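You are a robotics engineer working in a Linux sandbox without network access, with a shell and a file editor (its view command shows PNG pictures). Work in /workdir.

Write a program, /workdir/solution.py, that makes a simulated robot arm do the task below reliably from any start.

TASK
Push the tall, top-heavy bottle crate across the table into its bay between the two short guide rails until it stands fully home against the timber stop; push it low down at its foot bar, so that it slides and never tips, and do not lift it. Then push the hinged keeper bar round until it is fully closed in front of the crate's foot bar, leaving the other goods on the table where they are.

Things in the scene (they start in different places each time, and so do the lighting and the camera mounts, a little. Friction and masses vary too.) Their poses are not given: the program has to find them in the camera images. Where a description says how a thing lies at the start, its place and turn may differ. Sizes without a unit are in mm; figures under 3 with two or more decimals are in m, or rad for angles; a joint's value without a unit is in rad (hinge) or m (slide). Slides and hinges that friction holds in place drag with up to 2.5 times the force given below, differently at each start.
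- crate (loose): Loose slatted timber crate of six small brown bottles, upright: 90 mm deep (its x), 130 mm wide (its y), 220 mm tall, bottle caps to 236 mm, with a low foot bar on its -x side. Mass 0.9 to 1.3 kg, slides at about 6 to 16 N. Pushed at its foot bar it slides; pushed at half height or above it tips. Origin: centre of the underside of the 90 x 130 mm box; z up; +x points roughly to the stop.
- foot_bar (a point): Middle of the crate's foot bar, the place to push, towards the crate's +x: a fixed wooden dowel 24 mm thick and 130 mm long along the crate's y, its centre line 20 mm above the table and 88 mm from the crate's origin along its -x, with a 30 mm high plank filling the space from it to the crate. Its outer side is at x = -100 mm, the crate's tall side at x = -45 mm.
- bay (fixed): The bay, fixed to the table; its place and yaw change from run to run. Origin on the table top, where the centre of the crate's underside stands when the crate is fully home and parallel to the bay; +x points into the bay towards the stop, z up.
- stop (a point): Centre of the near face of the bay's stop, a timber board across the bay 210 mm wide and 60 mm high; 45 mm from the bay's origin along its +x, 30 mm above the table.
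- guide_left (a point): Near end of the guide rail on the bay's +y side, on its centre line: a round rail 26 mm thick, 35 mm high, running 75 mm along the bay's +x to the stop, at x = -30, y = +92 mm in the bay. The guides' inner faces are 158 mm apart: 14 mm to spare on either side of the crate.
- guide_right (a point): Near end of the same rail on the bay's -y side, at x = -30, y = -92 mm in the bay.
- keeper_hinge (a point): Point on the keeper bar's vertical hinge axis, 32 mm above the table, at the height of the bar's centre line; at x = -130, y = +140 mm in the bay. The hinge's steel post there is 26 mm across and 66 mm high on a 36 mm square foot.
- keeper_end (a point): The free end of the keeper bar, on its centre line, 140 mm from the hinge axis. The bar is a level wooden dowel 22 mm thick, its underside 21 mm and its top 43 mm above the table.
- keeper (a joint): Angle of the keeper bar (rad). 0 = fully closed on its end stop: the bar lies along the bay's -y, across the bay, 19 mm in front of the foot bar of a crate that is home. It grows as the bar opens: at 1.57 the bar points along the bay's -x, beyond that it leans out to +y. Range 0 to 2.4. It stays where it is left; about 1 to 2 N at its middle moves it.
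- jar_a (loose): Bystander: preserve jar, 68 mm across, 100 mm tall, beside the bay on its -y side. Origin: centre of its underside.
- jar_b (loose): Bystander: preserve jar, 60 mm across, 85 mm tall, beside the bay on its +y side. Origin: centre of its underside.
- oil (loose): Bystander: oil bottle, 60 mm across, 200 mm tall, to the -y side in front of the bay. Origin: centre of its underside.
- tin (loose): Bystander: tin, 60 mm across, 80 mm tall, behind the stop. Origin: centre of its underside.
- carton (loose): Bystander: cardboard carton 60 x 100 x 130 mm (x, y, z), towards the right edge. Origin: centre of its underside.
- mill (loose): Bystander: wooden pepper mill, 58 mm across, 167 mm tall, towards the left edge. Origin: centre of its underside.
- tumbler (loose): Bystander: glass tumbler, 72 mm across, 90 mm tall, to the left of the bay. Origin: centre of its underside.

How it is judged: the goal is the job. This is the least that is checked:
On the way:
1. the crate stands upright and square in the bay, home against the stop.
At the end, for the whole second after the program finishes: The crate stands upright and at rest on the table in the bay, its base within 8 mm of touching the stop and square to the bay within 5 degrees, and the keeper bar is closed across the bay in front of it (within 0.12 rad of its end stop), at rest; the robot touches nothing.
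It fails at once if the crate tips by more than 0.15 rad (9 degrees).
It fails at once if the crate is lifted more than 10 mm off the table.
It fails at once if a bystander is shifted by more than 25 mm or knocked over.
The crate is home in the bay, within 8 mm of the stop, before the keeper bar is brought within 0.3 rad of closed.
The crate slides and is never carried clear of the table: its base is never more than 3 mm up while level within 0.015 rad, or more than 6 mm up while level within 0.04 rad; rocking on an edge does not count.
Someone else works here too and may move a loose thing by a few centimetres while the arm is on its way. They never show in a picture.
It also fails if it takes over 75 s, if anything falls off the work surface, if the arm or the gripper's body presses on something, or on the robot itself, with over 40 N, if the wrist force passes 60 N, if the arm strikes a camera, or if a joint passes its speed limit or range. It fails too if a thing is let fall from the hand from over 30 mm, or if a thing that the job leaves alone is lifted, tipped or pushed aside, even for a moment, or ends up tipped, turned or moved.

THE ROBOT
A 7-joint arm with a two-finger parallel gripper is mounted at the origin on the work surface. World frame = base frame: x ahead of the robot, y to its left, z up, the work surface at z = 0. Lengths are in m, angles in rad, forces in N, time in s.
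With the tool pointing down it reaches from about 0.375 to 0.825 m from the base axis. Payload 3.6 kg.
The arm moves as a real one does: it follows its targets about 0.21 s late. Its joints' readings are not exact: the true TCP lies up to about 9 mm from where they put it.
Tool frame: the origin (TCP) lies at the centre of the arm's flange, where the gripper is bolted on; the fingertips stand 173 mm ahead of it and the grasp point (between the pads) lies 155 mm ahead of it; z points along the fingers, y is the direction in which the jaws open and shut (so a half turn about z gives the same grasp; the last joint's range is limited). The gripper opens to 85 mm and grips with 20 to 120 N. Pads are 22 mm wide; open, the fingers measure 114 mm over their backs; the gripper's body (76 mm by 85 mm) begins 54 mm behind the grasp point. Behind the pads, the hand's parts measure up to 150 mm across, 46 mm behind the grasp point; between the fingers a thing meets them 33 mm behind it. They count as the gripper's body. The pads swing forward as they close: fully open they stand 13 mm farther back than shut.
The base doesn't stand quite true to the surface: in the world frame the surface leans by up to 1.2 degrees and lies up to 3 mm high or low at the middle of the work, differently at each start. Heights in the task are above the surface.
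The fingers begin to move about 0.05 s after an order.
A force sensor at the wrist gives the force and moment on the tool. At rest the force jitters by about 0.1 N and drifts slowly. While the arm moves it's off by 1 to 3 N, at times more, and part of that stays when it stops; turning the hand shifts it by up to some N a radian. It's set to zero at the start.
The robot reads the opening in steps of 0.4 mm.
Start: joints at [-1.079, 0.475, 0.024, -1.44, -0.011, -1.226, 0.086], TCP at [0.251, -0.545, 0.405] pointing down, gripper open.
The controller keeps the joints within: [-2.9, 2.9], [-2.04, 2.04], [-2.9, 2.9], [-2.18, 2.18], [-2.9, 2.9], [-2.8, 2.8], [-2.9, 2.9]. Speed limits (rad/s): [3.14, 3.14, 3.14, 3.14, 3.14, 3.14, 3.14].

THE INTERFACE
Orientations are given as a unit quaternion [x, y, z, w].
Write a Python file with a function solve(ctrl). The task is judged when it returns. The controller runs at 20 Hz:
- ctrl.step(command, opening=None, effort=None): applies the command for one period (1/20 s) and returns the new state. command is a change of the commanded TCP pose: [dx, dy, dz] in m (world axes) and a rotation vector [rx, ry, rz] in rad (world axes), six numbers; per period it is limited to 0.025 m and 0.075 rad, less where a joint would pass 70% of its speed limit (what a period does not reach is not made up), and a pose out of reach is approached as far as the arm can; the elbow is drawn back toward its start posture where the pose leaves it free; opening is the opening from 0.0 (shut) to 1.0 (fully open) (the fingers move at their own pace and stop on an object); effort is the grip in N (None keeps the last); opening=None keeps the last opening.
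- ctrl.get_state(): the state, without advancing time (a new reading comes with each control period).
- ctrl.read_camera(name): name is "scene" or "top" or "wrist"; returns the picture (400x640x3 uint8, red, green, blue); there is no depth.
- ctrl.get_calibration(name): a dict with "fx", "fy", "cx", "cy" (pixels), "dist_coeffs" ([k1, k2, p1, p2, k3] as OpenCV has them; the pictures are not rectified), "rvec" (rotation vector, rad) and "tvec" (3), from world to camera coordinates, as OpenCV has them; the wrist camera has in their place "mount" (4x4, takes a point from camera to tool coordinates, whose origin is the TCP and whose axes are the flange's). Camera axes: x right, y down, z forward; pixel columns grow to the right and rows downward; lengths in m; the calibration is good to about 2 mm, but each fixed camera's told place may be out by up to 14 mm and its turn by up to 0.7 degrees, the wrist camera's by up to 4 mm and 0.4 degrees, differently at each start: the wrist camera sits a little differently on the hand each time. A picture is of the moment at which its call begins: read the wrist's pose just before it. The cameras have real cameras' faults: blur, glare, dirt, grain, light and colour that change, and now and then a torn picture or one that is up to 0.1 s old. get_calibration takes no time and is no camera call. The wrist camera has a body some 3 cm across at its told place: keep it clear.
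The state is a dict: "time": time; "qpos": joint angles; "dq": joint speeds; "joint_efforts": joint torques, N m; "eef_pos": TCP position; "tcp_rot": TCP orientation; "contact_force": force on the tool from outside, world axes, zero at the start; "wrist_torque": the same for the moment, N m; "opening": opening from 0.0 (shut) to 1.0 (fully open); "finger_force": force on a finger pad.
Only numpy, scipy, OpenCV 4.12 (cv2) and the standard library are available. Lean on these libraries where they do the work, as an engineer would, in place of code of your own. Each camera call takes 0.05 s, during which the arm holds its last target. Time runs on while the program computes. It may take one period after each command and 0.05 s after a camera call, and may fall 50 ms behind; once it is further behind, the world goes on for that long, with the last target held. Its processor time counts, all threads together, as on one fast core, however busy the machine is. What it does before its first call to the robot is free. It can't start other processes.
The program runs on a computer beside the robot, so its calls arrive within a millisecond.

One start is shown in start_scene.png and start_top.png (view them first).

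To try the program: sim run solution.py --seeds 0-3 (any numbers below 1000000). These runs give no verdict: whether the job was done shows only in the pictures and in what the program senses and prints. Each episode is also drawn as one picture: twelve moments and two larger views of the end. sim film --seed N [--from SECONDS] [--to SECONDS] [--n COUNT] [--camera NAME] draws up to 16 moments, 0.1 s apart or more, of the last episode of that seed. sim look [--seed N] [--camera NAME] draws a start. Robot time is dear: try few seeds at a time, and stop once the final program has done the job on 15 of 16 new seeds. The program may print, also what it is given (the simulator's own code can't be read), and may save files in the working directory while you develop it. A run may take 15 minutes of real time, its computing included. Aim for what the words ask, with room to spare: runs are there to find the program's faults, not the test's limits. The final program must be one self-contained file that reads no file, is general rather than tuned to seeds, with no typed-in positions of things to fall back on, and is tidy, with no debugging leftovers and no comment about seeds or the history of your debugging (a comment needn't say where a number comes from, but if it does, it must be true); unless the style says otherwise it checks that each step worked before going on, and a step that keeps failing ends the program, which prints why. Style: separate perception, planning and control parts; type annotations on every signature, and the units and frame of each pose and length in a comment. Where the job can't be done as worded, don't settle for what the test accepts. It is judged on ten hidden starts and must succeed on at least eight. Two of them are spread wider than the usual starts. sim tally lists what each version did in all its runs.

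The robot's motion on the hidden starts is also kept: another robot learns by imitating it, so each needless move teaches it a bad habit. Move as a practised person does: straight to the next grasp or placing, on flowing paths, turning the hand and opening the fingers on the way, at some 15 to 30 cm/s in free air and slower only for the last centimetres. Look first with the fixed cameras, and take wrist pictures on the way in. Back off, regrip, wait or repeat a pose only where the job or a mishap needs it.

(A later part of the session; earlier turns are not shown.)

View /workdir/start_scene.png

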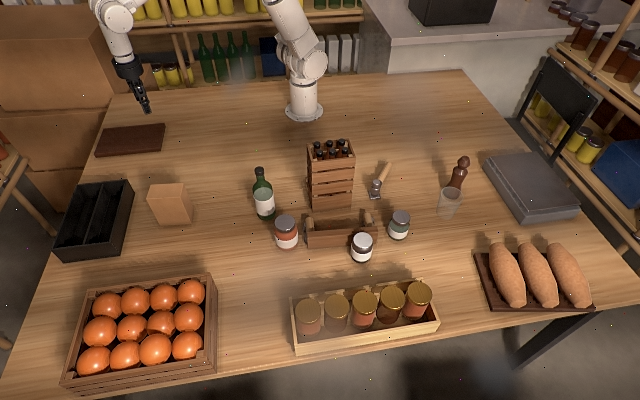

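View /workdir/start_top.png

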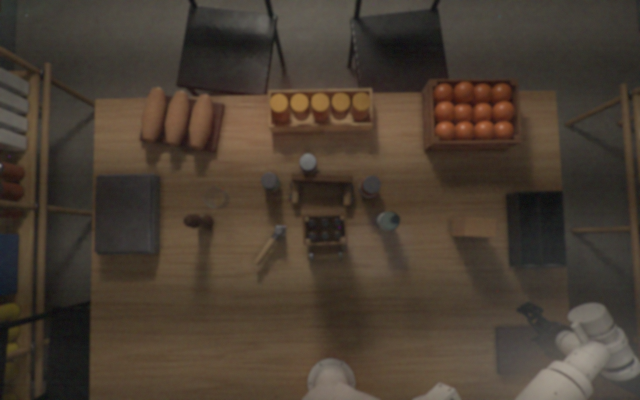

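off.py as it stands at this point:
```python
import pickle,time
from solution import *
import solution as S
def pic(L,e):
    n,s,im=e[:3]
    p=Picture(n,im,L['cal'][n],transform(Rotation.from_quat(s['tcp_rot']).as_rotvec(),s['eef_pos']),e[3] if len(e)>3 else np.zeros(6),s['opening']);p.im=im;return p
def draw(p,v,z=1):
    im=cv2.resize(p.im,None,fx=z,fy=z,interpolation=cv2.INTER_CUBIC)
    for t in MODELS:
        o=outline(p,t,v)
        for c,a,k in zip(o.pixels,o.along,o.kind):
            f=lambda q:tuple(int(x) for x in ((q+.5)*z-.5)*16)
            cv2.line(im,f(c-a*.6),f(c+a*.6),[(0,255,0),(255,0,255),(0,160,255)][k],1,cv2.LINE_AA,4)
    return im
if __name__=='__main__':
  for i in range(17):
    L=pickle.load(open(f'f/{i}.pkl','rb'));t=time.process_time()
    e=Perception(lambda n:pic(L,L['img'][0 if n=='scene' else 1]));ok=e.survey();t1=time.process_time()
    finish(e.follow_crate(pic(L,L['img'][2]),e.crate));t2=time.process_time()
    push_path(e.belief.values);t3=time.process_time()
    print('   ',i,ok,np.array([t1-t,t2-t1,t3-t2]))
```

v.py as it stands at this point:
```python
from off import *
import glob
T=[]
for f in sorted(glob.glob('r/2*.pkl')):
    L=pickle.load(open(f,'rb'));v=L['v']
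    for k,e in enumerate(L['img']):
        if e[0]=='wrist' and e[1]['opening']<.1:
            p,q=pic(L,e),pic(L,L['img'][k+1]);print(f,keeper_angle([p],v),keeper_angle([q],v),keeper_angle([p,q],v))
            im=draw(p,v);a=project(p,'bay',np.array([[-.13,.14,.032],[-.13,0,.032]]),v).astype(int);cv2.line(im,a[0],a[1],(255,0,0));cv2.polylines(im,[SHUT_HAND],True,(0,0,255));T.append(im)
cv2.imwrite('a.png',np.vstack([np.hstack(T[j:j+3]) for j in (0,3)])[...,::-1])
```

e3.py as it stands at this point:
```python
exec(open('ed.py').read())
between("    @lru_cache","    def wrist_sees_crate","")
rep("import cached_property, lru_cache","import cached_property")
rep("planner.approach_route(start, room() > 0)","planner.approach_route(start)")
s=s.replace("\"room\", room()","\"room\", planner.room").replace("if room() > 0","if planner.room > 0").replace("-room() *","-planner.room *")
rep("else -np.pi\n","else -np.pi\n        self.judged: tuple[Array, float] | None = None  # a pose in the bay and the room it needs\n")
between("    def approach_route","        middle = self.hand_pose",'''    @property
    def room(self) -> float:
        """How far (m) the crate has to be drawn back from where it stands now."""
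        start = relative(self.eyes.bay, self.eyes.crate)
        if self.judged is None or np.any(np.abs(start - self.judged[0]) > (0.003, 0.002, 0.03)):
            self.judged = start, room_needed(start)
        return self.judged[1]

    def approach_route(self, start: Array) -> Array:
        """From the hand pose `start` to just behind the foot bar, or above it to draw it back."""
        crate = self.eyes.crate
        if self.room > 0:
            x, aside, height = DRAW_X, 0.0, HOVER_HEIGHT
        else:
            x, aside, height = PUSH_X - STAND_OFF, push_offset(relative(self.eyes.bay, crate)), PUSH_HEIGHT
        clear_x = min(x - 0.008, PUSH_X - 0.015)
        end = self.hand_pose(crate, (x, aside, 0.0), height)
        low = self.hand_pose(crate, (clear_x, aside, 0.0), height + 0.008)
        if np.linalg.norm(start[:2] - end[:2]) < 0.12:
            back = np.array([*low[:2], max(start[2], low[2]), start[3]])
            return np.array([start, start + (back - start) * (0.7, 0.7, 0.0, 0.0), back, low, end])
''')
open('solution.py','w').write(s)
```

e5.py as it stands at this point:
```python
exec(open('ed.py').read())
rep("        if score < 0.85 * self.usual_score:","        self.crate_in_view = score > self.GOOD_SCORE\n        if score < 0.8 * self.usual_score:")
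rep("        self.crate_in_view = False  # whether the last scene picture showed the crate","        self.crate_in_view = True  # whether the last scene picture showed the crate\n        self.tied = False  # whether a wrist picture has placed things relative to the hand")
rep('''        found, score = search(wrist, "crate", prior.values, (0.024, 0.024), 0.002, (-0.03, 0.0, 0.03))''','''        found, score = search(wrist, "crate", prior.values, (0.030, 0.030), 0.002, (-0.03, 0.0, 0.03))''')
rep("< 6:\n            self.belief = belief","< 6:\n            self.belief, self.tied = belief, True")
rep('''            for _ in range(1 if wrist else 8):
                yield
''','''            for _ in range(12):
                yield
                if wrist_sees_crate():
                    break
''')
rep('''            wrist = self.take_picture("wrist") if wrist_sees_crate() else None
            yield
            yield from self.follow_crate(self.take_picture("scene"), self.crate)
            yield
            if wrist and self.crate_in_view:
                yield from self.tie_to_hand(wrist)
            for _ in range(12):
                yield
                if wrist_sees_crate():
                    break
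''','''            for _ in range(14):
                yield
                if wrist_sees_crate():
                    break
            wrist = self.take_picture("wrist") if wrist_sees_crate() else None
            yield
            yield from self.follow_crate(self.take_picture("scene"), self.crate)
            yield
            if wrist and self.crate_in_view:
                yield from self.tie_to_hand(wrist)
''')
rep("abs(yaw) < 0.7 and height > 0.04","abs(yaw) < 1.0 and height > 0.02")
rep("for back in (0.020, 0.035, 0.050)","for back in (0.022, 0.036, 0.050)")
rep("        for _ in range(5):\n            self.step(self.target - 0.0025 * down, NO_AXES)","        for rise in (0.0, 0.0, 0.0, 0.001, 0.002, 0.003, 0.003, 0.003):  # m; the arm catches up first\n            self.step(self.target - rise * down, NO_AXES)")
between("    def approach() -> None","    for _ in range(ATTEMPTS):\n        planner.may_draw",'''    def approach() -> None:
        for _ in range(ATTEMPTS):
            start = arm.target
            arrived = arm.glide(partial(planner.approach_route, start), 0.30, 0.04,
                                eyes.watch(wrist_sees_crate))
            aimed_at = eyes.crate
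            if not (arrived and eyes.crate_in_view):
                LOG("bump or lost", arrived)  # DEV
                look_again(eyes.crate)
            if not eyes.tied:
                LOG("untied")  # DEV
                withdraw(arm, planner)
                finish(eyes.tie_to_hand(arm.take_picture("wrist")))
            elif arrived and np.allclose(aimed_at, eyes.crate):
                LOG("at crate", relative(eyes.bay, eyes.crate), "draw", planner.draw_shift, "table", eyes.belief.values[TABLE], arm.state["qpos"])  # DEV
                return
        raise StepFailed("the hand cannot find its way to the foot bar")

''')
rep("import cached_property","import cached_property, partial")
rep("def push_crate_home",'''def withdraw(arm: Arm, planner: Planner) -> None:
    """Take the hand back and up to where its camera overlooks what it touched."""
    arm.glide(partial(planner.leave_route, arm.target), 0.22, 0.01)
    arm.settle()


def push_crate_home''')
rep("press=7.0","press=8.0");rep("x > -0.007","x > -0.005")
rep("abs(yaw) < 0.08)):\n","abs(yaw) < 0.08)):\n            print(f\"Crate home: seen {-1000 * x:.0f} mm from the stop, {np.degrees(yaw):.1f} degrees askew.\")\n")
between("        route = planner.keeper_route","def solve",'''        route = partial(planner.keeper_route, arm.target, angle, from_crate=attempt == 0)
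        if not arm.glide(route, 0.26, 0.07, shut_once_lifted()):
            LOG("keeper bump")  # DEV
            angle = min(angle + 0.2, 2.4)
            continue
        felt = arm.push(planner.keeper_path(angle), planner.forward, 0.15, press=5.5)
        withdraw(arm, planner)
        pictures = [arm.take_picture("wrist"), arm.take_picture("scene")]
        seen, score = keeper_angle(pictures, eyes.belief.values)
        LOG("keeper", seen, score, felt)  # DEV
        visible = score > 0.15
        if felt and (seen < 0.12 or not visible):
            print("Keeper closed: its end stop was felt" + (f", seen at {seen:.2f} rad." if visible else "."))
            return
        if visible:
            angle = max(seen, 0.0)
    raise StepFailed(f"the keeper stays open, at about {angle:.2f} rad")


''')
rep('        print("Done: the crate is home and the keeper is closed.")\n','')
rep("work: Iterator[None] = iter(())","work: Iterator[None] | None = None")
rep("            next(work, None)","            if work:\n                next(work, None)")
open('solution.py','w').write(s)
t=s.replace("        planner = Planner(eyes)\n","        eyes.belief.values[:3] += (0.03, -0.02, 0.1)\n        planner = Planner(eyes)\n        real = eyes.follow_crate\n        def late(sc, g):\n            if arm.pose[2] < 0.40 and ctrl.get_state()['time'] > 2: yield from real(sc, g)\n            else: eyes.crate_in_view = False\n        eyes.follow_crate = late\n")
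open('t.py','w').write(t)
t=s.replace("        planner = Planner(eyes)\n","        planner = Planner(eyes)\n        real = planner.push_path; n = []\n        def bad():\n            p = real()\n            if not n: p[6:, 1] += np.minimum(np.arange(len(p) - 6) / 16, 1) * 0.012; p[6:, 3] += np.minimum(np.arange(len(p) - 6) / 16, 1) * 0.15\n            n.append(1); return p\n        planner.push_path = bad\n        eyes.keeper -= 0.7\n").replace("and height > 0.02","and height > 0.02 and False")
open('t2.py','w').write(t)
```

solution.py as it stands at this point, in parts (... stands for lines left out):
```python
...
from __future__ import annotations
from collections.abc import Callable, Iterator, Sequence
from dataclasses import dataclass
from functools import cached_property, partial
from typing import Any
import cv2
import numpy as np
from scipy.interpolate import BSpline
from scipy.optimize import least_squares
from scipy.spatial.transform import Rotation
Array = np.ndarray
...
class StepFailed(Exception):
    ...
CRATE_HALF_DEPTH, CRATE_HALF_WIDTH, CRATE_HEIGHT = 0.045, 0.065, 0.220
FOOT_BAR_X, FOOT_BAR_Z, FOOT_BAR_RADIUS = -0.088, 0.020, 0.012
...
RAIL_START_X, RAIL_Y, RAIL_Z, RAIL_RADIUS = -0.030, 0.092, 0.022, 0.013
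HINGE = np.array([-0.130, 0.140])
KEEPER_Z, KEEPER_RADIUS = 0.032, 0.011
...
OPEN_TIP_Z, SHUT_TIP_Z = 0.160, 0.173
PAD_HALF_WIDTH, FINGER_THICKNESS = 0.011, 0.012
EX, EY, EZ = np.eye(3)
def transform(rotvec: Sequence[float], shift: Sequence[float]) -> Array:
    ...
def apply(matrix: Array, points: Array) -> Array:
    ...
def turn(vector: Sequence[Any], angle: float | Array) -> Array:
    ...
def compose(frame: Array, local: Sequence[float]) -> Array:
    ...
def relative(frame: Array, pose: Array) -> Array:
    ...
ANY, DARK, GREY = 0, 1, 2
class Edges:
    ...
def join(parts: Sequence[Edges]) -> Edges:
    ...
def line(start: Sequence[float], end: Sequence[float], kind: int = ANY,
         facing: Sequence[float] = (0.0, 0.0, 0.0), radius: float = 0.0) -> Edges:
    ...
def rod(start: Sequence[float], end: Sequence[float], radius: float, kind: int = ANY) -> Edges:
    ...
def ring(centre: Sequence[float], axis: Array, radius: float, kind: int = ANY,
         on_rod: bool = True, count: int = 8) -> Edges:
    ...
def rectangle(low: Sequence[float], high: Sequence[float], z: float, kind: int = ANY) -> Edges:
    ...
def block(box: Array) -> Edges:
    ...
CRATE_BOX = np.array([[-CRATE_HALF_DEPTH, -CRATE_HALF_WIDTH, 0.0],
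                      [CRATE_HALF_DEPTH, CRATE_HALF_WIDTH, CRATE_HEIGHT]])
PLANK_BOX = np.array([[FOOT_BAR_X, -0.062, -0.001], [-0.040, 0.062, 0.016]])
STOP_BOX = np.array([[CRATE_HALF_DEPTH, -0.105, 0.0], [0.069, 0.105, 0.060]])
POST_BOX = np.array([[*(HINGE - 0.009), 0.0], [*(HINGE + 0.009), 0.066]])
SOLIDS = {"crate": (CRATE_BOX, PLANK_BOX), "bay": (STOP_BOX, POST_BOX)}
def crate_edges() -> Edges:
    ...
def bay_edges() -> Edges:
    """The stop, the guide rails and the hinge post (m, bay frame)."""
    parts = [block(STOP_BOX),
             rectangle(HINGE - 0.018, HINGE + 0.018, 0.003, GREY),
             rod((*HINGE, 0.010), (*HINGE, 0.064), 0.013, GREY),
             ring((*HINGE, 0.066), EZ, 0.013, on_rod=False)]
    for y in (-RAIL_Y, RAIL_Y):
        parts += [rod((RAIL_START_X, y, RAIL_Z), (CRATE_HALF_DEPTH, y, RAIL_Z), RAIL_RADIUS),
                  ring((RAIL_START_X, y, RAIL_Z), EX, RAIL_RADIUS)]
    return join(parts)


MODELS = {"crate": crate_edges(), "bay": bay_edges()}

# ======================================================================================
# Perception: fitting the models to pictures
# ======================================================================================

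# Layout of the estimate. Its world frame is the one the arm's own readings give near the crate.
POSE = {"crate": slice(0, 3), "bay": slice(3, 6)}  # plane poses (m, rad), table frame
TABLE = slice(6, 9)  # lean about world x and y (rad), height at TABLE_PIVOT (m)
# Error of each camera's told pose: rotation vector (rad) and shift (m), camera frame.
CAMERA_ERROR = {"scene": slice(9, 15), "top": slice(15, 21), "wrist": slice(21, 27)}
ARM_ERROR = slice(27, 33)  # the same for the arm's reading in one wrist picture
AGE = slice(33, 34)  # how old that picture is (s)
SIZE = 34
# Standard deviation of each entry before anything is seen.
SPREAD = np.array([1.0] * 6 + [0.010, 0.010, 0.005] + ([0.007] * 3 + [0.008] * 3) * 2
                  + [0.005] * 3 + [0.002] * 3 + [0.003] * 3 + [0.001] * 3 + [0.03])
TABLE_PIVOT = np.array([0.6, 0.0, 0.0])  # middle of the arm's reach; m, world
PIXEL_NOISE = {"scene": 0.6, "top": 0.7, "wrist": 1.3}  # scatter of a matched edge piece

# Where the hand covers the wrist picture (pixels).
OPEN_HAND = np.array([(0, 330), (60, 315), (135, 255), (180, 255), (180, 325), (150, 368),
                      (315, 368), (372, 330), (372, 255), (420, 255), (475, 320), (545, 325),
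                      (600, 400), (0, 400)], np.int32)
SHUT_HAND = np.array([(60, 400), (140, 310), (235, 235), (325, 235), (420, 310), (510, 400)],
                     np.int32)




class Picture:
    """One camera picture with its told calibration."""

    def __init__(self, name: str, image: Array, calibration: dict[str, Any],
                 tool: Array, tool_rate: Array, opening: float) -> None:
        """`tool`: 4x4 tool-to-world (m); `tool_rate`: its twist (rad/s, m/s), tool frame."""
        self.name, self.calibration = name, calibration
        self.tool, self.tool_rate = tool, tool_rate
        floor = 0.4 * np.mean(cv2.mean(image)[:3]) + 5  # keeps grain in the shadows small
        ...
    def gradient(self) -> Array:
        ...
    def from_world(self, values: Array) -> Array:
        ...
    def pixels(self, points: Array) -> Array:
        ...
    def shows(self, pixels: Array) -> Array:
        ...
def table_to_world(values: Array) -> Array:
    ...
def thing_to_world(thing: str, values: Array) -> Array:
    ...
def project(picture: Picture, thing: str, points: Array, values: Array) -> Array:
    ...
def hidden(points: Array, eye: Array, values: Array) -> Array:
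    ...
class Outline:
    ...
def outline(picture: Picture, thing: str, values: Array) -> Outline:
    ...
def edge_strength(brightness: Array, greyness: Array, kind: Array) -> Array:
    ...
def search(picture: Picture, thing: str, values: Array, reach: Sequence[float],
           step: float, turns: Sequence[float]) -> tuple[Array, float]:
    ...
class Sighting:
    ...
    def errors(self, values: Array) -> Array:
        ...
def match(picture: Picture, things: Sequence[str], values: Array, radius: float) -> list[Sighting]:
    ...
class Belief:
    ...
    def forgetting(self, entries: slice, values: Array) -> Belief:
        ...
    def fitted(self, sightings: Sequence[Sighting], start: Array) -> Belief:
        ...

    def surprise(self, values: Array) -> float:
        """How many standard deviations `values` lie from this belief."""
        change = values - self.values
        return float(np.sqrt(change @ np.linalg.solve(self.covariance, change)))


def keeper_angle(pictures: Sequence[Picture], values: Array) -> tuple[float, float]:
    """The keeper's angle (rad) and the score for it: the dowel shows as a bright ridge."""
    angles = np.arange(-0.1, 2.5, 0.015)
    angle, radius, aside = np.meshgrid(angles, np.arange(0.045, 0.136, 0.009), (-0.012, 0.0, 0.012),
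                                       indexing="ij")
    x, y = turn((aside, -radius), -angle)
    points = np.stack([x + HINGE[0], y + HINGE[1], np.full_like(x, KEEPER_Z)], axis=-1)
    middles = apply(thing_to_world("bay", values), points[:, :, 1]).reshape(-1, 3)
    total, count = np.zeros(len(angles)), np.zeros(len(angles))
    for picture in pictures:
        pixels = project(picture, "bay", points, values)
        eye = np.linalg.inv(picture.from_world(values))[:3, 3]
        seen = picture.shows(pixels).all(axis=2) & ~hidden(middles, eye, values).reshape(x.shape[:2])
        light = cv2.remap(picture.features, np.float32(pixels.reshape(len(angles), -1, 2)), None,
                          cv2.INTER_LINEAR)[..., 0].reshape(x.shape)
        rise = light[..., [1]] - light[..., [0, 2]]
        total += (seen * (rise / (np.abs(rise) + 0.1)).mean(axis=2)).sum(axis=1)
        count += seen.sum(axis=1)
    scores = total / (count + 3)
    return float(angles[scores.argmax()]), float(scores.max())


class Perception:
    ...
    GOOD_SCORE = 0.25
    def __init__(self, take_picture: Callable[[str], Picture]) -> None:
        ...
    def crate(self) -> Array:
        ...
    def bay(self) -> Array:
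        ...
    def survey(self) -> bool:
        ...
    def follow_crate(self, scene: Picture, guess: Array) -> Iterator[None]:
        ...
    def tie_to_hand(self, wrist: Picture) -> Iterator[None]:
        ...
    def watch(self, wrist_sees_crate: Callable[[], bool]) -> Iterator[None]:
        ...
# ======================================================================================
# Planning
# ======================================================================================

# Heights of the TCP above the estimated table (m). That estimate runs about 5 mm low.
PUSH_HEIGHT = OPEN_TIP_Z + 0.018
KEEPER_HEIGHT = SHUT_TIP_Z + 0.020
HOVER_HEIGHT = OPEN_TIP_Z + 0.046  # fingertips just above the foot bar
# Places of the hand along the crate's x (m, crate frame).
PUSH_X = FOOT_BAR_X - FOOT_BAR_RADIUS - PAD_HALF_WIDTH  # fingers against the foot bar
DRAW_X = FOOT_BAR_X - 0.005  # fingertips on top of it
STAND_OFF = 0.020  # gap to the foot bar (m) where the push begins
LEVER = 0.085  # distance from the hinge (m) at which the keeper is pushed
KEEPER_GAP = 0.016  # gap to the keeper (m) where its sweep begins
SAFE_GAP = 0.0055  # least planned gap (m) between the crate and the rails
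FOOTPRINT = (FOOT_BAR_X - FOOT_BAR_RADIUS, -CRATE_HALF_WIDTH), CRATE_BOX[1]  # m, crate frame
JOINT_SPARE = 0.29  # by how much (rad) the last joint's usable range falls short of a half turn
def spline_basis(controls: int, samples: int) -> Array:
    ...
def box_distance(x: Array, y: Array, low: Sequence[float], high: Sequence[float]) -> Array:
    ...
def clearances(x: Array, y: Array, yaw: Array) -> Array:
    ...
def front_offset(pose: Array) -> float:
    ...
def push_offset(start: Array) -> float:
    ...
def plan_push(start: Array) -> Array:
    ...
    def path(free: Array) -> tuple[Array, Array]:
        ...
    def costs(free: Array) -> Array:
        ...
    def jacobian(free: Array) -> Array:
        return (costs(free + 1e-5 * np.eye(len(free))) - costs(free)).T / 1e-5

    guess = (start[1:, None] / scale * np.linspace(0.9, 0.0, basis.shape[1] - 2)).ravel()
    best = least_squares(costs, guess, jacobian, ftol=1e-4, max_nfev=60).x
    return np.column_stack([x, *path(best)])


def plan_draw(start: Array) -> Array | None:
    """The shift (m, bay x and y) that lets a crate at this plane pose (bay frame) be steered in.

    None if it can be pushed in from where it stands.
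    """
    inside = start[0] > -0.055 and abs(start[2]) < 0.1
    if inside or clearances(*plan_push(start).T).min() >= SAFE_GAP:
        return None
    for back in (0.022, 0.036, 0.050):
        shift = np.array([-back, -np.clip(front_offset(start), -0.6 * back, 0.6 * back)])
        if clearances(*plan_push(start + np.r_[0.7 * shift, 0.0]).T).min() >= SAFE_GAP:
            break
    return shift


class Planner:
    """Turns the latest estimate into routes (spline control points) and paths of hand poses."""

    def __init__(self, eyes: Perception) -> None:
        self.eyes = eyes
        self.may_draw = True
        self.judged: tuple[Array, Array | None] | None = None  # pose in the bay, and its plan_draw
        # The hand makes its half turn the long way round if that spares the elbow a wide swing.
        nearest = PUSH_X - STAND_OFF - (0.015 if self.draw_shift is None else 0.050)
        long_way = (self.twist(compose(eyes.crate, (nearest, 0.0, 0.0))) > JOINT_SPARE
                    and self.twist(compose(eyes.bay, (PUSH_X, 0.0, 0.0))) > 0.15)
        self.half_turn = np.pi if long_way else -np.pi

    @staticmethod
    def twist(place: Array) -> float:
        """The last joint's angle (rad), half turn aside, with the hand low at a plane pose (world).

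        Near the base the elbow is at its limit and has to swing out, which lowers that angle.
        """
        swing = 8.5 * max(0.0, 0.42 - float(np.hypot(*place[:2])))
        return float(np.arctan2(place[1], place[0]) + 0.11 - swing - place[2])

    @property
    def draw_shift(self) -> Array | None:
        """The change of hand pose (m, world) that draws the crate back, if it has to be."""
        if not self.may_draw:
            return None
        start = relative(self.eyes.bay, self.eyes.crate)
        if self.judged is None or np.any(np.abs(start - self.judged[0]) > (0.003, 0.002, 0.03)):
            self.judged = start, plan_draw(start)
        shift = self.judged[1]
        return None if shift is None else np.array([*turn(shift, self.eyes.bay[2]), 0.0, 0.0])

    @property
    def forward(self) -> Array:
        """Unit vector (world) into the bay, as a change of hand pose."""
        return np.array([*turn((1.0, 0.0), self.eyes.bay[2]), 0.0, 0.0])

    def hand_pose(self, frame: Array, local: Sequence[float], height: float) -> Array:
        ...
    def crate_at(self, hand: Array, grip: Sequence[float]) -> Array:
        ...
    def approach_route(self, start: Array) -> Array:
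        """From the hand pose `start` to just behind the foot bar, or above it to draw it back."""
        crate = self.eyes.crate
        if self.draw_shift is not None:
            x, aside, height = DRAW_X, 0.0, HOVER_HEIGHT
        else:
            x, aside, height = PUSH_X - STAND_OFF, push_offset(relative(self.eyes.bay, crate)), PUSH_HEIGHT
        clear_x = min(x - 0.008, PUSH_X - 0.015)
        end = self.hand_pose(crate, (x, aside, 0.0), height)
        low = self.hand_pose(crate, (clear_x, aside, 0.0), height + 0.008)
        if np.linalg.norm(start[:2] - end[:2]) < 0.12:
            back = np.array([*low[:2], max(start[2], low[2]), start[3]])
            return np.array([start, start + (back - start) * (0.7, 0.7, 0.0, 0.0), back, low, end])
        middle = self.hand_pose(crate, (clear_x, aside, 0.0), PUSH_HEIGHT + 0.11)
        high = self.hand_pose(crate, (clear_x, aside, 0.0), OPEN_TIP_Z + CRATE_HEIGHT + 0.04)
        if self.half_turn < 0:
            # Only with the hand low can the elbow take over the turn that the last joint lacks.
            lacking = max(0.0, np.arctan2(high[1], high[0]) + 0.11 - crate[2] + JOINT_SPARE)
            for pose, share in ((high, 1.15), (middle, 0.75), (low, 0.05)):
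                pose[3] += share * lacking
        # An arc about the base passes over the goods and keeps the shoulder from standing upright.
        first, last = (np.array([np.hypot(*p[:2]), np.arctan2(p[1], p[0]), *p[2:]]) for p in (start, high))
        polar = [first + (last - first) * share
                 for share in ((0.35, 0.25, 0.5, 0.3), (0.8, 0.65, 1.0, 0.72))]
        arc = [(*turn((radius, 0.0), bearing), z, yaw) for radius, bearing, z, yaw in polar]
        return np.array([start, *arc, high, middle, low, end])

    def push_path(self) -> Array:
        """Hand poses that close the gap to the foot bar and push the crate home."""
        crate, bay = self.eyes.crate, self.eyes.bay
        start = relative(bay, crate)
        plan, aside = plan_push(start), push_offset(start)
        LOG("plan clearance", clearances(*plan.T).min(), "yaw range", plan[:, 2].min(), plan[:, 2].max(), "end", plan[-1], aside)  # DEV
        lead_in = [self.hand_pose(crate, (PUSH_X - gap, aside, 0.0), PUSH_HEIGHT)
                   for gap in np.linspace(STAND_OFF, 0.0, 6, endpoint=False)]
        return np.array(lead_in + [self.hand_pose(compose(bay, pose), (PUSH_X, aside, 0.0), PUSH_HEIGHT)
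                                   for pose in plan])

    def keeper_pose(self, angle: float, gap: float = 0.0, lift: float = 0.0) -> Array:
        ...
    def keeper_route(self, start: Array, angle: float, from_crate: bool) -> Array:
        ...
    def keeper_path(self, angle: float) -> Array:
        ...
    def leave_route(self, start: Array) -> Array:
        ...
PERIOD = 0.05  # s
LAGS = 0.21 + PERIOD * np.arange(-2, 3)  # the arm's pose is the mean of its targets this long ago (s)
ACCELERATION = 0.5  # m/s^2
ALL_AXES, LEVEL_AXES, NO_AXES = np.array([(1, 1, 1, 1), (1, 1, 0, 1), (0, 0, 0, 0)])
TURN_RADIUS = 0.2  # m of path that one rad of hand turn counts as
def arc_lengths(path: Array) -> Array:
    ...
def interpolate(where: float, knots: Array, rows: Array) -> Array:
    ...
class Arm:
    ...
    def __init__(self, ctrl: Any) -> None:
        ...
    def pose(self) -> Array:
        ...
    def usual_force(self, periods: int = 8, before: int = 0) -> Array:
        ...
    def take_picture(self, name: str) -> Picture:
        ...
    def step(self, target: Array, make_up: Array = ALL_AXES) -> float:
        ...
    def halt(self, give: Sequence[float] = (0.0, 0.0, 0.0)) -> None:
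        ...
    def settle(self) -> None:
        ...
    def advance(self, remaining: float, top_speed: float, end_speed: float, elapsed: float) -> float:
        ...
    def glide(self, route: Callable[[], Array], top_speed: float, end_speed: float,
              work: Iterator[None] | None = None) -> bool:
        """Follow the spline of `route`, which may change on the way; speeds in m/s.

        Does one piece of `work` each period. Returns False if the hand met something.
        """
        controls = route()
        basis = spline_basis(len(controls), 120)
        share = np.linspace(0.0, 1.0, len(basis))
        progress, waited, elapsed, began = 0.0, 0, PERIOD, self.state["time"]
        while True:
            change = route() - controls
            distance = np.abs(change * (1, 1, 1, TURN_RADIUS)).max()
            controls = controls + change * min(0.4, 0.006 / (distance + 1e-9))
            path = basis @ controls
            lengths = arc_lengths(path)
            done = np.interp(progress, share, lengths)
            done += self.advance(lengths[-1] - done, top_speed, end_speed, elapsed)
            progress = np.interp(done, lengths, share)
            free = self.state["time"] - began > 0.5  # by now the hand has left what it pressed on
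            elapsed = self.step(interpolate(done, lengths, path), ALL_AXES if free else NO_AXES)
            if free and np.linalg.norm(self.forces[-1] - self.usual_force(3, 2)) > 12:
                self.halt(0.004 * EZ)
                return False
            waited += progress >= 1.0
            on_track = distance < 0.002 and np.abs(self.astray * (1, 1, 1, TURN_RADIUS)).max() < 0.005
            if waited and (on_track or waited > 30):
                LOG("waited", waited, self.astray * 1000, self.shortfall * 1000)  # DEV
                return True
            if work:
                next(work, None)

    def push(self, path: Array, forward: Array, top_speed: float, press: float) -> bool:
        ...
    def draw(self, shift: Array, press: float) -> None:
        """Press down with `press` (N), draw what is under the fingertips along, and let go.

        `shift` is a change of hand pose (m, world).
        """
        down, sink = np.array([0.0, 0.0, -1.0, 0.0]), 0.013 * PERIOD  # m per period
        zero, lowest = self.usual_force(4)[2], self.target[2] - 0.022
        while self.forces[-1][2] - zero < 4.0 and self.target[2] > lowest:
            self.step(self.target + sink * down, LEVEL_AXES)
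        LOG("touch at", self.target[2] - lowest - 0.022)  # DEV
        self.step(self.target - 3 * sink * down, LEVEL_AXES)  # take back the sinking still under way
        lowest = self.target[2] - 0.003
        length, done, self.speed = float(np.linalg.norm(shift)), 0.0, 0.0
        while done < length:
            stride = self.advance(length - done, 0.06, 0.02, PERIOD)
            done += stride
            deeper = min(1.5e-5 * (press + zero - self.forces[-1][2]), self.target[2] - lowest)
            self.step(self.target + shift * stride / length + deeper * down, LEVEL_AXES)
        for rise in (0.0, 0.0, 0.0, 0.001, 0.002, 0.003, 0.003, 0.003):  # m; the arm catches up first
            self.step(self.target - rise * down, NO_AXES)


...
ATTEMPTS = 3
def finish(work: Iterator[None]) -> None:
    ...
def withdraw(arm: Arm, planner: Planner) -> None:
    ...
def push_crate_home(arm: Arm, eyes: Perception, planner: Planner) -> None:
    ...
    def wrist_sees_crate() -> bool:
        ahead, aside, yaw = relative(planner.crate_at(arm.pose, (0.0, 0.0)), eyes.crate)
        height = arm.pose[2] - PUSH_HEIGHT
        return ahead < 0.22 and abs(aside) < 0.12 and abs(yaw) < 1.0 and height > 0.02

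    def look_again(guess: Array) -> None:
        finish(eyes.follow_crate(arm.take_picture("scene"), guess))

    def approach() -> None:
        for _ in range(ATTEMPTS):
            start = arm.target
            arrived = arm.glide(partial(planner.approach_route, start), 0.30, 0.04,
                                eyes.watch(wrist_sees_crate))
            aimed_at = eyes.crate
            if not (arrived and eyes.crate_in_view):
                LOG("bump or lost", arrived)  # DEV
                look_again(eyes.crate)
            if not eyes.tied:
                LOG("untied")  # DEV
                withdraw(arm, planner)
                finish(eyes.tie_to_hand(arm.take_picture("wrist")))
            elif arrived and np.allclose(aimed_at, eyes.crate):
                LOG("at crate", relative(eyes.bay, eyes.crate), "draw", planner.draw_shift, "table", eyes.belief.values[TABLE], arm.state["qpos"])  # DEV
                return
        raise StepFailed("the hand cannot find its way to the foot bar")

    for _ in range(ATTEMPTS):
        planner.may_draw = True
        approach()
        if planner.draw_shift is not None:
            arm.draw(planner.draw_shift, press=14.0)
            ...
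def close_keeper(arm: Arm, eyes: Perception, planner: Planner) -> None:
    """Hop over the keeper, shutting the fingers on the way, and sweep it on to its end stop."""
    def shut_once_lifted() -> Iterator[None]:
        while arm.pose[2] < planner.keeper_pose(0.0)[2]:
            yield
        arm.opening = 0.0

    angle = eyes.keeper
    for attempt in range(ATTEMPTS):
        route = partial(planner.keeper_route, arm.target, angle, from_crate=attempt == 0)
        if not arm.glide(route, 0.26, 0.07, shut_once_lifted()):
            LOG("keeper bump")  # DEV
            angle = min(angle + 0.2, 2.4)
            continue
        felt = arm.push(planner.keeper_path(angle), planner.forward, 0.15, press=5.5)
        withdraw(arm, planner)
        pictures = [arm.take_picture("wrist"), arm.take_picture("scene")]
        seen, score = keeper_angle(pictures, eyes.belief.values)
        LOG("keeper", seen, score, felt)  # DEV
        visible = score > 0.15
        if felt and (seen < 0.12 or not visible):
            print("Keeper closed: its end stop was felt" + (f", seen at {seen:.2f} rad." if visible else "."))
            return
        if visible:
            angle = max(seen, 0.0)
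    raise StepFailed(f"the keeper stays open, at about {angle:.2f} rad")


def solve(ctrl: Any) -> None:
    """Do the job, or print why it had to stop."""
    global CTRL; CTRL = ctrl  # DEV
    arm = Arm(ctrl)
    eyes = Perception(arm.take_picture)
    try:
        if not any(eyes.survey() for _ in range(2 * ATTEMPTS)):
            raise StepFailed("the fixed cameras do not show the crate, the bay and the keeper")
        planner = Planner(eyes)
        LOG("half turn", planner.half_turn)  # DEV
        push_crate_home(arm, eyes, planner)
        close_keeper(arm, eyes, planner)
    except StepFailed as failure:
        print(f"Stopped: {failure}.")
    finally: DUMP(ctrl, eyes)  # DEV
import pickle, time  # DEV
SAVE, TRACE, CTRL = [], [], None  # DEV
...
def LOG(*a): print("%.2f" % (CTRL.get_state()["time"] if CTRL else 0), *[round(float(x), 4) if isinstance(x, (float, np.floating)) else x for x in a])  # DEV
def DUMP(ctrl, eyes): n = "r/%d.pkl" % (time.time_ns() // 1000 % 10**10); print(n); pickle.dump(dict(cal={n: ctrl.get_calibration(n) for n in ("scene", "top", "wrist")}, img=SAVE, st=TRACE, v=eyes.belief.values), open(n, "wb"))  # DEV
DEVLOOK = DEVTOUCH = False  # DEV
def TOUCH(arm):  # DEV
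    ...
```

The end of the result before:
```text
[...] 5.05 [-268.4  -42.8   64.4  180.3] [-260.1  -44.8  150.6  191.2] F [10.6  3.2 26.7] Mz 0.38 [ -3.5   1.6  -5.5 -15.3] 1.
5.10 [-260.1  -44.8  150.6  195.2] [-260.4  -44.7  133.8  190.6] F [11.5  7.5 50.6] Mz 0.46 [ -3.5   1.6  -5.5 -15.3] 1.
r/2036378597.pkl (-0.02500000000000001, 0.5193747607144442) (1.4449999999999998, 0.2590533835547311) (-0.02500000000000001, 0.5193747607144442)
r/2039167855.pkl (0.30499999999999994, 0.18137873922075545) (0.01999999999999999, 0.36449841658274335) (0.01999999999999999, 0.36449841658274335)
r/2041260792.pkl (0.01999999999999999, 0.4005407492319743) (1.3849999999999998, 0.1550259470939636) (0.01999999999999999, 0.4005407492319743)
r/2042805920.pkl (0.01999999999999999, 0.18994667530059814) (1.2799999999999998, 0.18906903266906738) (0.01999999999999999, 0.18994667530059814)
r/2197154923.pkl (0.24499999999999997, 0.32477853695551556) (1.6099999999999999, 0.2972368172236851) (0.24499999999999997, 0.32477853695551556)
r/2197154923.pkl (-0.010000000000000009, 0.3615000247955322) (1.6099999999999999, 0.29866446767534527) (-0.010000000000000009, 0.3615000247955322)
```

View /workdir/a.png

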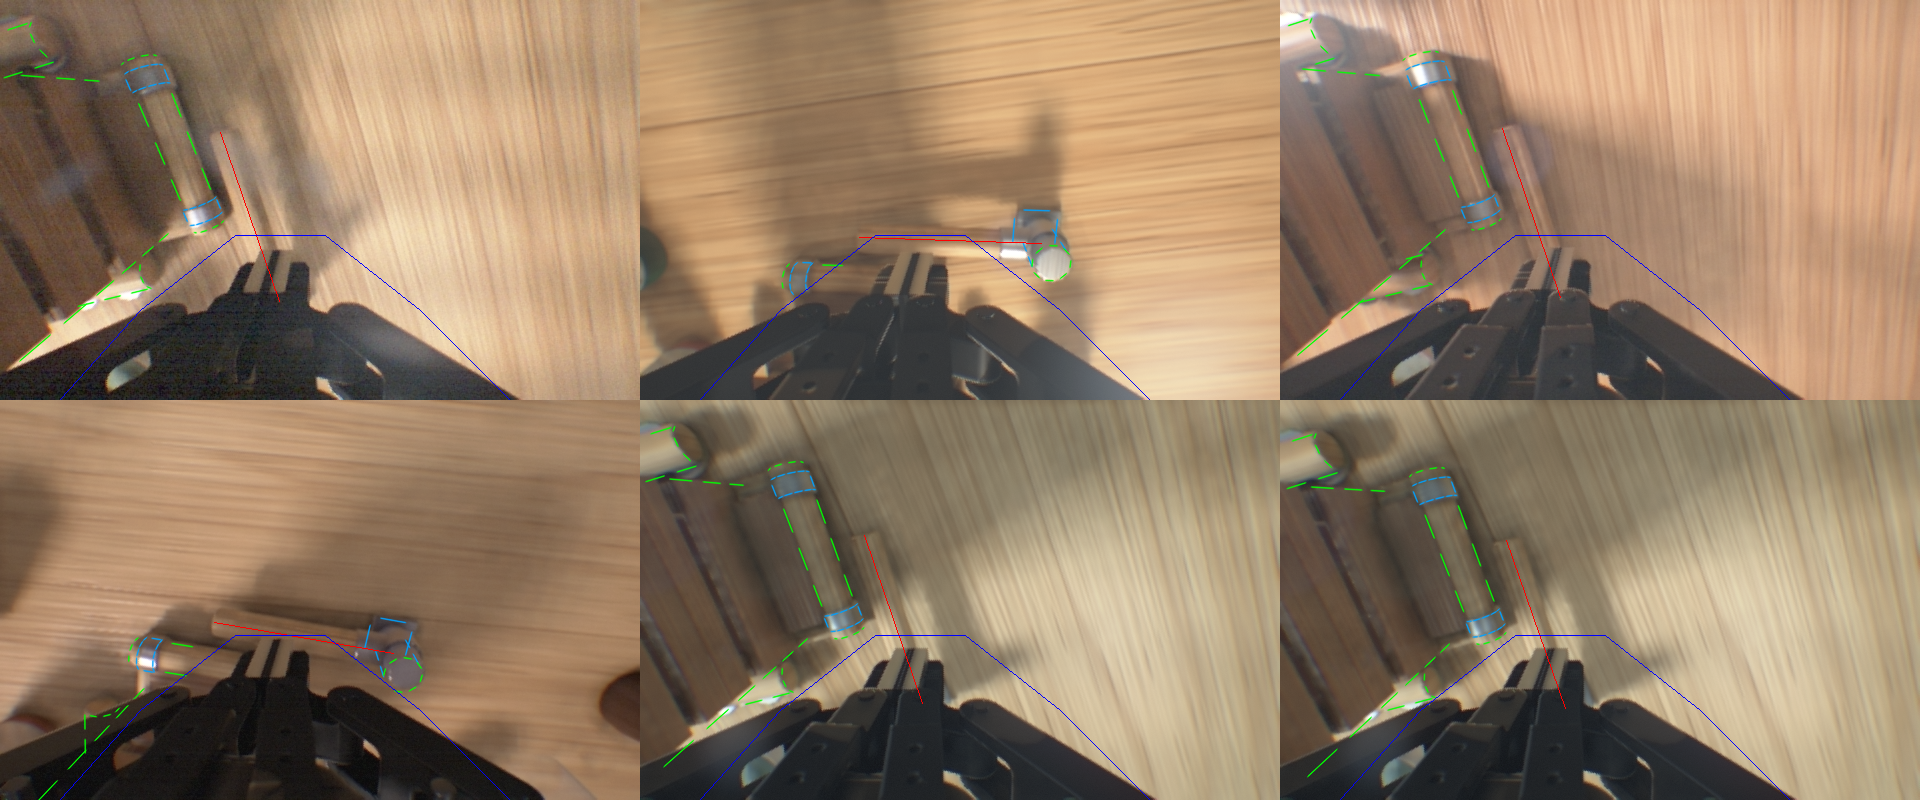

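```bash
cd /workdir; export OPENBLAS_NUM_THREADS=1; cat > e6.py <<'E'
exec(open('ed.py').read())
between("SHUT_HAND = ","\n\nclass Picture","SHUT_HAND = np.array([(0, 380), (150, 293), (205, 293), (235, 243), (305, 243), (330, 293),\n                      (365, 293), (530, 400), (0, 400)], np.int32)\n")
rep("def keeper_angle(pictures: Sequence[Picture], values: Array) -> tuple[float, float]:","def keeper_angle(pictures: Sequence[Picture], values: Array,\n                 widest: float = 2.5) -> tuple[float, float]:")
rep("The keeper's angle (rad) and the score for it: the dowel shows as a bright ridge.","The keeper's angle (rad, up to `widest`) and its score: the dowel shows as a bright ridge.")
rep("np.arange(-0.1, 2.5, 0.015)","np.arange(-0.09, widest, 0.015)")
between("        pictures = [arm.take_picture(\"wrist\")","    raise StepFailed(f\"the keeper stays",'''        pictures = [arm.take_picture("wrist"), arm.take_picture("scene")]
        closed_angle, closed_score = keeper_angle(pictures, eyes.belief.values, widest=0.1)
        seen, score = keeper_angle(pictures, eyes.belief.values)
        LOG("keeper", closed_angle, closed_score, seen, score, felt)  # DEV
        if felt and closed_score > 0.1:
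            print(f"Keeper closed: end stop felt, bar seen at {closed_angle:.2f} rad.")
            return
        if felt and score < 0.35:
            print("Keeper closed: end stop felt, bar not made out in the pictures.")
            return
        if score > 0.2:
            angle = max(seen, 0.0)
''')
rep("HOVER_HEIGHT = OPEN_TIP_Z + 0.046  # fingertips just above the foot bar","HOVER_HEIGHT = SHUT_TIP_Z + 0.046  # shut fingertips just above the foot bar")
between("def plan_draw","class Planner",'''def plan_draw(start: Array) -> float:
    """How far (m) a crate at this plane pose (bay frame) must come back before it can be steered in.

    Drawn straight back by the middle of its foot bar, the crate straightens as a trailer does.
    """
    if start[0] > -0.055 and abs(start[2]) < 0.1:  # between the rails already
        return 0.0
    for back in (0.0, 0.020, 0.035, 0.050, 0.065):
        bar = compose(start, (DRAW_X, 0.0, 0.0)) - back * EX
        bar[2] *= np.exp(-back / 0.145)
        drawn = compose(bar, (-DRAW_X, 0.0, 0.0))
        if drawn[0] < -0.150 or clearances(*plan_push(drawn).T).min() >= SAFE_GAP:
            break
    return back


''')
rep("tuple[Array, Array | None] | None = None","tuple[Array, float] | None = None")
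rep("(0.015 if self.draw_shift is None else 0.050)","0.015 - self.draw_distance")
between("    def draw_shift","        start = relative",'''    def draw_distance(self) -> float:
        """How far (m) the crate has to be drawn back; zero if it can be pushed as it stands."""
        if not self.may_draw:
            return 0.0
''')
between("        shift = self.judged[1]","\n    @property\n    def forward","        return self.judged[1]\n")
rep("if self.draw_shift is not None:","if self.draw_distance:")
rep("        if planner.draw_shift is not None:\n            arm.draw(planner.draw_shift, press=14.0)","        if planner.draw_distance:\n            arm.draw(-(planner.draw_distance + 0.004) * planner.forward, press=14.0)")
rep("planner.draw_shift, \"table\"","planner.draw_distance, \"table\"")
rep('''    def approach() -> None:''','''    def on_the_way() -> Iterator[None]:
        """Watch the crate, and shut the fingers, once lifted, only if it has to be drawn back."""
        for _ in eyes.watch(wrist_sees_crate):
            lifted = arm.pose[2] > PUSH_HEIGHT + 0.012
            arm.opening = 0.0 if planner.draw_distance and lifted else 1.0
            yield

    def approach() -> None:''')
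rep("0.30, 0.04,\n                                eyes.watch(wrist_sees_crate))","0.30, 0.04, on_the_way())")
rep("            controls = controls + change * min(0.4, 0.006 / (distance + 1e-9))","            controls = controls + change * min(0.5, 0.009 / (distance + 1e-9))")
rep("            done += self.advance(lengths[-1] - done, top_speed, end_speed, elapsed)\n            progress","            if distance > 0.012 and lengths[-1] - done < 0.25:  # no going down while off the mark\n                self.speed *= 0.4\n            done += self.advance(lengths[-1] - done, top_speed, end_speed, elapsed)\n            progress")
rep("self.halt(0.004 * EZ)","self.halt(0.015 * EZ)")
rep("            if waited and (on_track or waited > 30):","            fingers_ready = abs(self.state[\"opening\"] - self.opening) < 0.1\n            if waited and (on_track and fingers_ready or waited > 30):")
rep('''        LOG("touch at"''','''        LOG("touch at"''')
open('solution.py','w').write(s)
t=s.replace("        planner = Planner(eyes)\n","        eyes.belief.values[:3] += (0.03, -0.02, 0.1)\n        planner = Planner(eyes)\n        real = eyes.follow_crate\n        def late(sc, g):\n            if arm.pose[2] < 0.40 and ctrl.get_state()['time'] > 2: yield from real(sc, g)\n            else: eyes.crate_in_view = False\n        eyes.follow_crate = late\n")
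open('t.py','w').write(t)
t=s.replace("        planner = Planner(eyes)\n","        planner = Planner(eyes)\n        real = planner.push_path; n = []\n        def bad():\n            p = real()\n            if not n: p[6:, 1] += np.minimum(np.arange(len(p) - 6) / 16, 1) * 0.012; p[6:, 3] += np.minimum(np.arange(len(p) - 6) / 16, 1) * 0.15\n            n.append(1); return p\n        planner.push_path = bad\n        eyes.keeper -= 0.7\n")
open('t2.py','w').write(t)
E
python3 e6.py; sim run t.py --seeds 10 > o.txt; sim run t2.py --seeds 0 >> o.txt;  sim run solution.py --seeds 9 >> o.txt; grep -v "waited 1 " o.txt
```

```text
seed 10: ran (13.54 s, 0.24 s of it while the program computed)
  peaks (forces smoothed over 0.04 s; joint_speed as a share of its limit): {'wrist_N': 16.9, 'joint_speed': 0.48}
  printed:
    0.28 survey [ 0.549 -0.034 -0.004  0.67  -0.034 -0.147  0.008  0.016 -0.005] rel [-0.12  -0.017  0.143] keeper 2.055 0.3347 [0.402 0.365 0.388 0.403] 2.4943
    0.34 half turn -3.1416
    3.24 scene 0.3907 [-0.028  0.023 -0.094]
    3.34 wrist 0.2508 z 0.392 surprise 1.9372 d [ 1.756 -9.862 -1.911  1.687 -9.734  1.313 -2.751 -0.89  -3.921] age [0.009]
    3.59 scene 0.3977 [-0.  0. -0.]
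    3.69 wrist 0.2649 z 0.2626 surprise 0.5865 d [-0.768 -1.509 -0.978 -0.889 -1.334  0.558 -0.404  0.109  0.486] age [0.003]
    3.94 scene 0.4063 [ 0.    -0.     0.005]
    3.99 at crate [-0.12  -0.017  0.144] draw 0.0 table [ 0.005  0.016 -0.008] [ 0.166  0.554 -0.232 -2.087  0.243 -0.526  2.875]
    3.99 plan clearance 0.0097 yaw range 0.0 0.1443 end [-0. -0.  0.] -0.0053
    6.84 stop True short 0.0038 lift 0.0 force [-11.061   1.612   9.201] drag [-2.839 -0.791  0.388]
    6.94 scene 0.4152 [ 0.12   0.004 -0.133]
    6.94 crate in bay [-0.001  0.005  0.011] True
    Crate home: seen 1 mm from the stop, 0.7 degrees askew.
    10.79 stop True short 0.0069 lift 0.0 force [-6.628  5.708  5.215] drag [-1.024  3.165  1.176]
    12.24 keeper 0.0 0.4114 0.0 0.4114 True
    Keeper closed: end stop felt, bar seen at 0.00 rad.
    r/2374324016.pkl
seed 10 drawn, picture: /workdir/pics/film_35_10.png
1 run
seed 0: stopped at 16.48 s: the force at the wrist passed 60 N (16.48 s, 0.26 s of it while the program computed)
  peaks (forces smoothed over 0.04 s; joint_speed as a share of its limit): {'wrist_N': 63.13, 'joint_speed': 0.55}
  printed:
    0.29 survey [ 0.536 -0.032 -0.107  0.638 -0.069 -0.202  0.013  0.005 -0.   ] rel [-0.107  0.016  0.094] keeper 2.1 0.3965 [0.35  0.343 0.387 0.383] 2.1267
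    0.29 half turn -3.1416
    1.19 scene 0.4027 [-0.001 -0.     0.003]
    2.09 scene 0.4042 [-0.    -0.    -0.007]
    2.54 scene 0.3913 [-0.001 -0.    -0.001]
    2.64 wrist 0.1999 z 0.4194 surprise 0.6491 d [-3.326  1.432 -0.556 -3.251  1.406 -0.237  0.533  0.972  1.188] age [-0.002]
    2.89 scene 0.3836 [-0.001 -0.     0.001]
    2.99 wrist 0.1831 z 0.4131 surprise 1.34 d [ 0.933 -1.736  0.141  1.13  -1.648  0.628 -0.635 -0.633 -2.159] age [0.001]
    3.24 scene 0.3788 [ 0.    -0.001  0.005]
    3.34 wrist 0.2002 z 0.3649 surprise 1.9351 d [-0.028 -3.069  2.601  0.109 -2.89   1.026 -0.995  0.387 -0.858] age [0.016]
    3.59 scene 0.3351 [-0.    -0.     0.001]
    3.69 wrist 0.2026 z 0.2782 surprise 1.3363 d [-0.148 -2.056  1.44  -0.153 -1.989  0.601 -0.962 -0.249  0.01 ] age [0.007]
    3.84 at crate [-0.108  0.016  0.096] draw 0.0 table [ 0.011  0.006 -0.002] [ 0.384  0.563 -0.396 -2.094  0.412 -0.558  2.883]
    3.84 plan clearance 0.0057 yaw range -0.0 0.096 end [-0.     0.001  0.   ] 0.009
    5.29 stop False short 0.0642 lift 0.0005 force [-14.16    3.131   9.813] drag None
    5.39 scene 0.3297 [0.042 0.014 0.106]
    5.39 crate in bay [-0.067  0.034  0.202] False
    6.16 scene 0.389 [ 0.    -0.    -0.004]
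    6.21 wrist poor 0.0
    6.46 scene 0.4026 [-0.     0.    -0.005]
    6.51 waited 5 [ 1.781  0.255 -0.793  0.675] [  3.039   8.04  -12.025 -38.463]
    6.51 at crate [-0.067  0.034  0.202] draw 0.065 table [ 0.01   0.006 -0.002] [ 0.346  0.632 -0.439 -1.865  0.387 -0.725  2.83 ]
    7.66 touch at -0.015
    9.41 scene 0.367 [-0.068  0.009 -0.047]
    9.71 scene 0.3607 [ 0.    -0.    -0.002]
    9.81 wrist 0.187 z 0.2118 surprise 1.0375 d [ 0.535 -0.704 -1.043  0.421 -0.665 -0.089 -0.425 -0.122 -0.574] age [-0.014]
    10.06 scene 0.368 [-0.     0.001 -0.01 ]
    10.11 at crate [-0.135  0.029  0.154] draw 0.0 table [ 0.01   0.006 -0.002] [ 0.481  0.549 -0.482 -2.145  0.484 -0.551  2.806]
    10.11 plan clearance 0.0035 yaw range -0.1083 0.1537 end [-0.  0.  0.] 0.009
    14.31 stop True short 0.0002 lift 0.0 force [-10.767   2.828   4.908] drag [-2.877 -0.457  0.344]
    14.41 scene 0.3982 [ 0.129 -0.05  -0.144]
    14.41 crate in bay [-0.    -0.001  0.01 ] True
    Crate home: seen 0 mm from the stop, 0.6 degrees askew.
    r/2423341776.pkl
seed 0 drawn, picture: /workdir/pics/film_36_0.png
1 run
seed 9: ran (16.21 s, 0.21 s of it while the program computed)
  peaks (forces smoothed over 0.04 s; joint_speed as a share of its limit): {'wrist_N': 22.54, 'joint_speed': 0.47}
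  printed:
    0.31 survey [ 0.585 -0.032  0.278  0.697 -0.037  0.11  -0.002  0.007 -0.003] rel [-0.111  0.017  0.168] keeper 1.86 0.4251 [0.32  0.353 0.363 0.424] 2.2006
    0.31 half turn -3.1416
    1.21 scene 0.3802 [-0.     0.    -0.004]
    2.11 scene 0.3719 [-0.     0.    -0.002]
    2.61 scene 0.3772 [-0.001  0.    -0.001]
    2.71 wrist 0.198 z 0.4159 surprise 1.3239 d [-3.336 -3.321 -0.546 -3.277 -3.275  0.177 -1.179  0.353 -3.169] age [-0.012]
    2.96 scene 0.3801 [-0.     0.     0.003]
    3.06 wrist 0.1807 z 0.4033 surprise 1.4545 d [-3.398 -4.77   1.158 -3.215 -4.717 -0.691 -1.146  1.456  0.313] age [0.007]
    3.31 scene 0.3701 [ 0.     0.    -0.003]
    3.41 wrist 0.173 z 0.3279 surprise 1.1632 d [-0.444 -1.898 -0.549 -0.468 -1.817 -0.253 -0.506 -0.058 -0.107] age [0.003]
    3.66 at crate [-0.111  0.017  0.169] draw 0.02 table [-0.005  0.009 -0.006] [ 0.007  0.52  -0.075 -1.958  0.061 -0.669  2.764]
    4.36 touch at -0.0091
    5.36 scene 0.335 [-0.019  0.003 -0.025]
    5.66 scene 0.3441 [ 0.     0.    -0.003]
    5.76 wrist 0.1274 z 0.2093 surprise 0.8894 d [ 0.552 -0.963  0.82   0.412 -0.828  0.364 -0.534 -0.043  0.417] age [0.008]
    6.01 scene 0.3474 [-0.     0.    -0.002]
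    6.06 at crate [-0.13   0.017  0.144] draw 0.0 table [-0.006  0.008 -0.006] [ 0.014  0.511 -0.099 -2.104  0.098 -0.533  2.728]
    6.06 plan clearance 0.0071 yaw range -0.0255 0.1439 end [-0.     0.001  0.   ] 0.009
    9.46 stop True short -0.0003 lift 0.0 force [-11.787   0.992   5.288] drag [-3.034  0.221 -2.43 ]
    9.56 scene 0.4016 [ 0.127 -0.032 -0.14 ]
    9.56 crate in bay [-0.     0.003  0.004] True
    Crate home: seen 0 mm from the stop, 0.2 degrees askew.
    13.46 stop True short 0.0026 lift 0.0 force [-7.874  5.051  3.422] drag [-1.764  3.469  0.699]
    14.91 keeper 0.015 0.4206 0.015 0.4206 True
    Keeper closed: end stop felt, bar seen at 0.01 rad.
    r/2468461115.pkl
seed 9 drawn, picture: /workdir/pics/film_37_9.png
1 run
```

```bash
cd /workdir; export OPENBLAS_NUM_THREADS=1; cat > v.py <<'E'
from off import *
import inspect
S.LOG=lambda *a:None
exec(inspect.getsource(keeper_angle).replace("return float(angles[scores.argmax()]), float(scores.max())","return angles,scores"))
for i in range(17):
    L=pickle.load(open(f'f/{i}.pkl','rb'))
    e=Perception(lambda n:pic(L,L['img'][0 if n=='scene' else 1]));e.survey()
    a,s=keeper_angle([pic(L,L['img'][k]) for k in(0,1)],e.belief.values);b=a[s.argmax()];m=abs(a-b)>.2
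    print(i,np.array([b,s.max(),a[m][s[m].argmax()],s[m].max(),s[m&(a>1.3)].max()]))
E
python3 v.py
```

```text
0 [2.1   0.395 0.18  0.168 0.051]
1 [2.04  0.151 1.47  0.121 0.121]
2 [1.95  0.404 0.255 0.201 0.024]
3 [2.16  0.232 0.75  0.137 0.06 ]
4 [2.205 0.454 1.005 0.144 0.03 ]
5 [1.86  0.446 1.125 0.111 0.032]
6 [2.175 0.454 0.525 0.238 0.081]
7 [2.22  0.415 0.765 0.128 0.106]
8 [1.905 0.336 0.54  0.174 0.037]
9 [1.86  0.416 1.2   0.077 0.062]
10 [ 2.055  0.337 -0.06   0.133  0.064]
11 [2.25  0.398 0.87  0.139 0.098]
12 [2.19  0.446 0.375 0.077 0.023]
13 [2.22  0.309 0.135 0.1   0.075]
14 [2.025 0.562 1.005 0.068 0.045]
15 [2.025 0.466 0.33  0.076 0.047]
16 [1.86  0.537 1.14  0.061 0.04 ]
```

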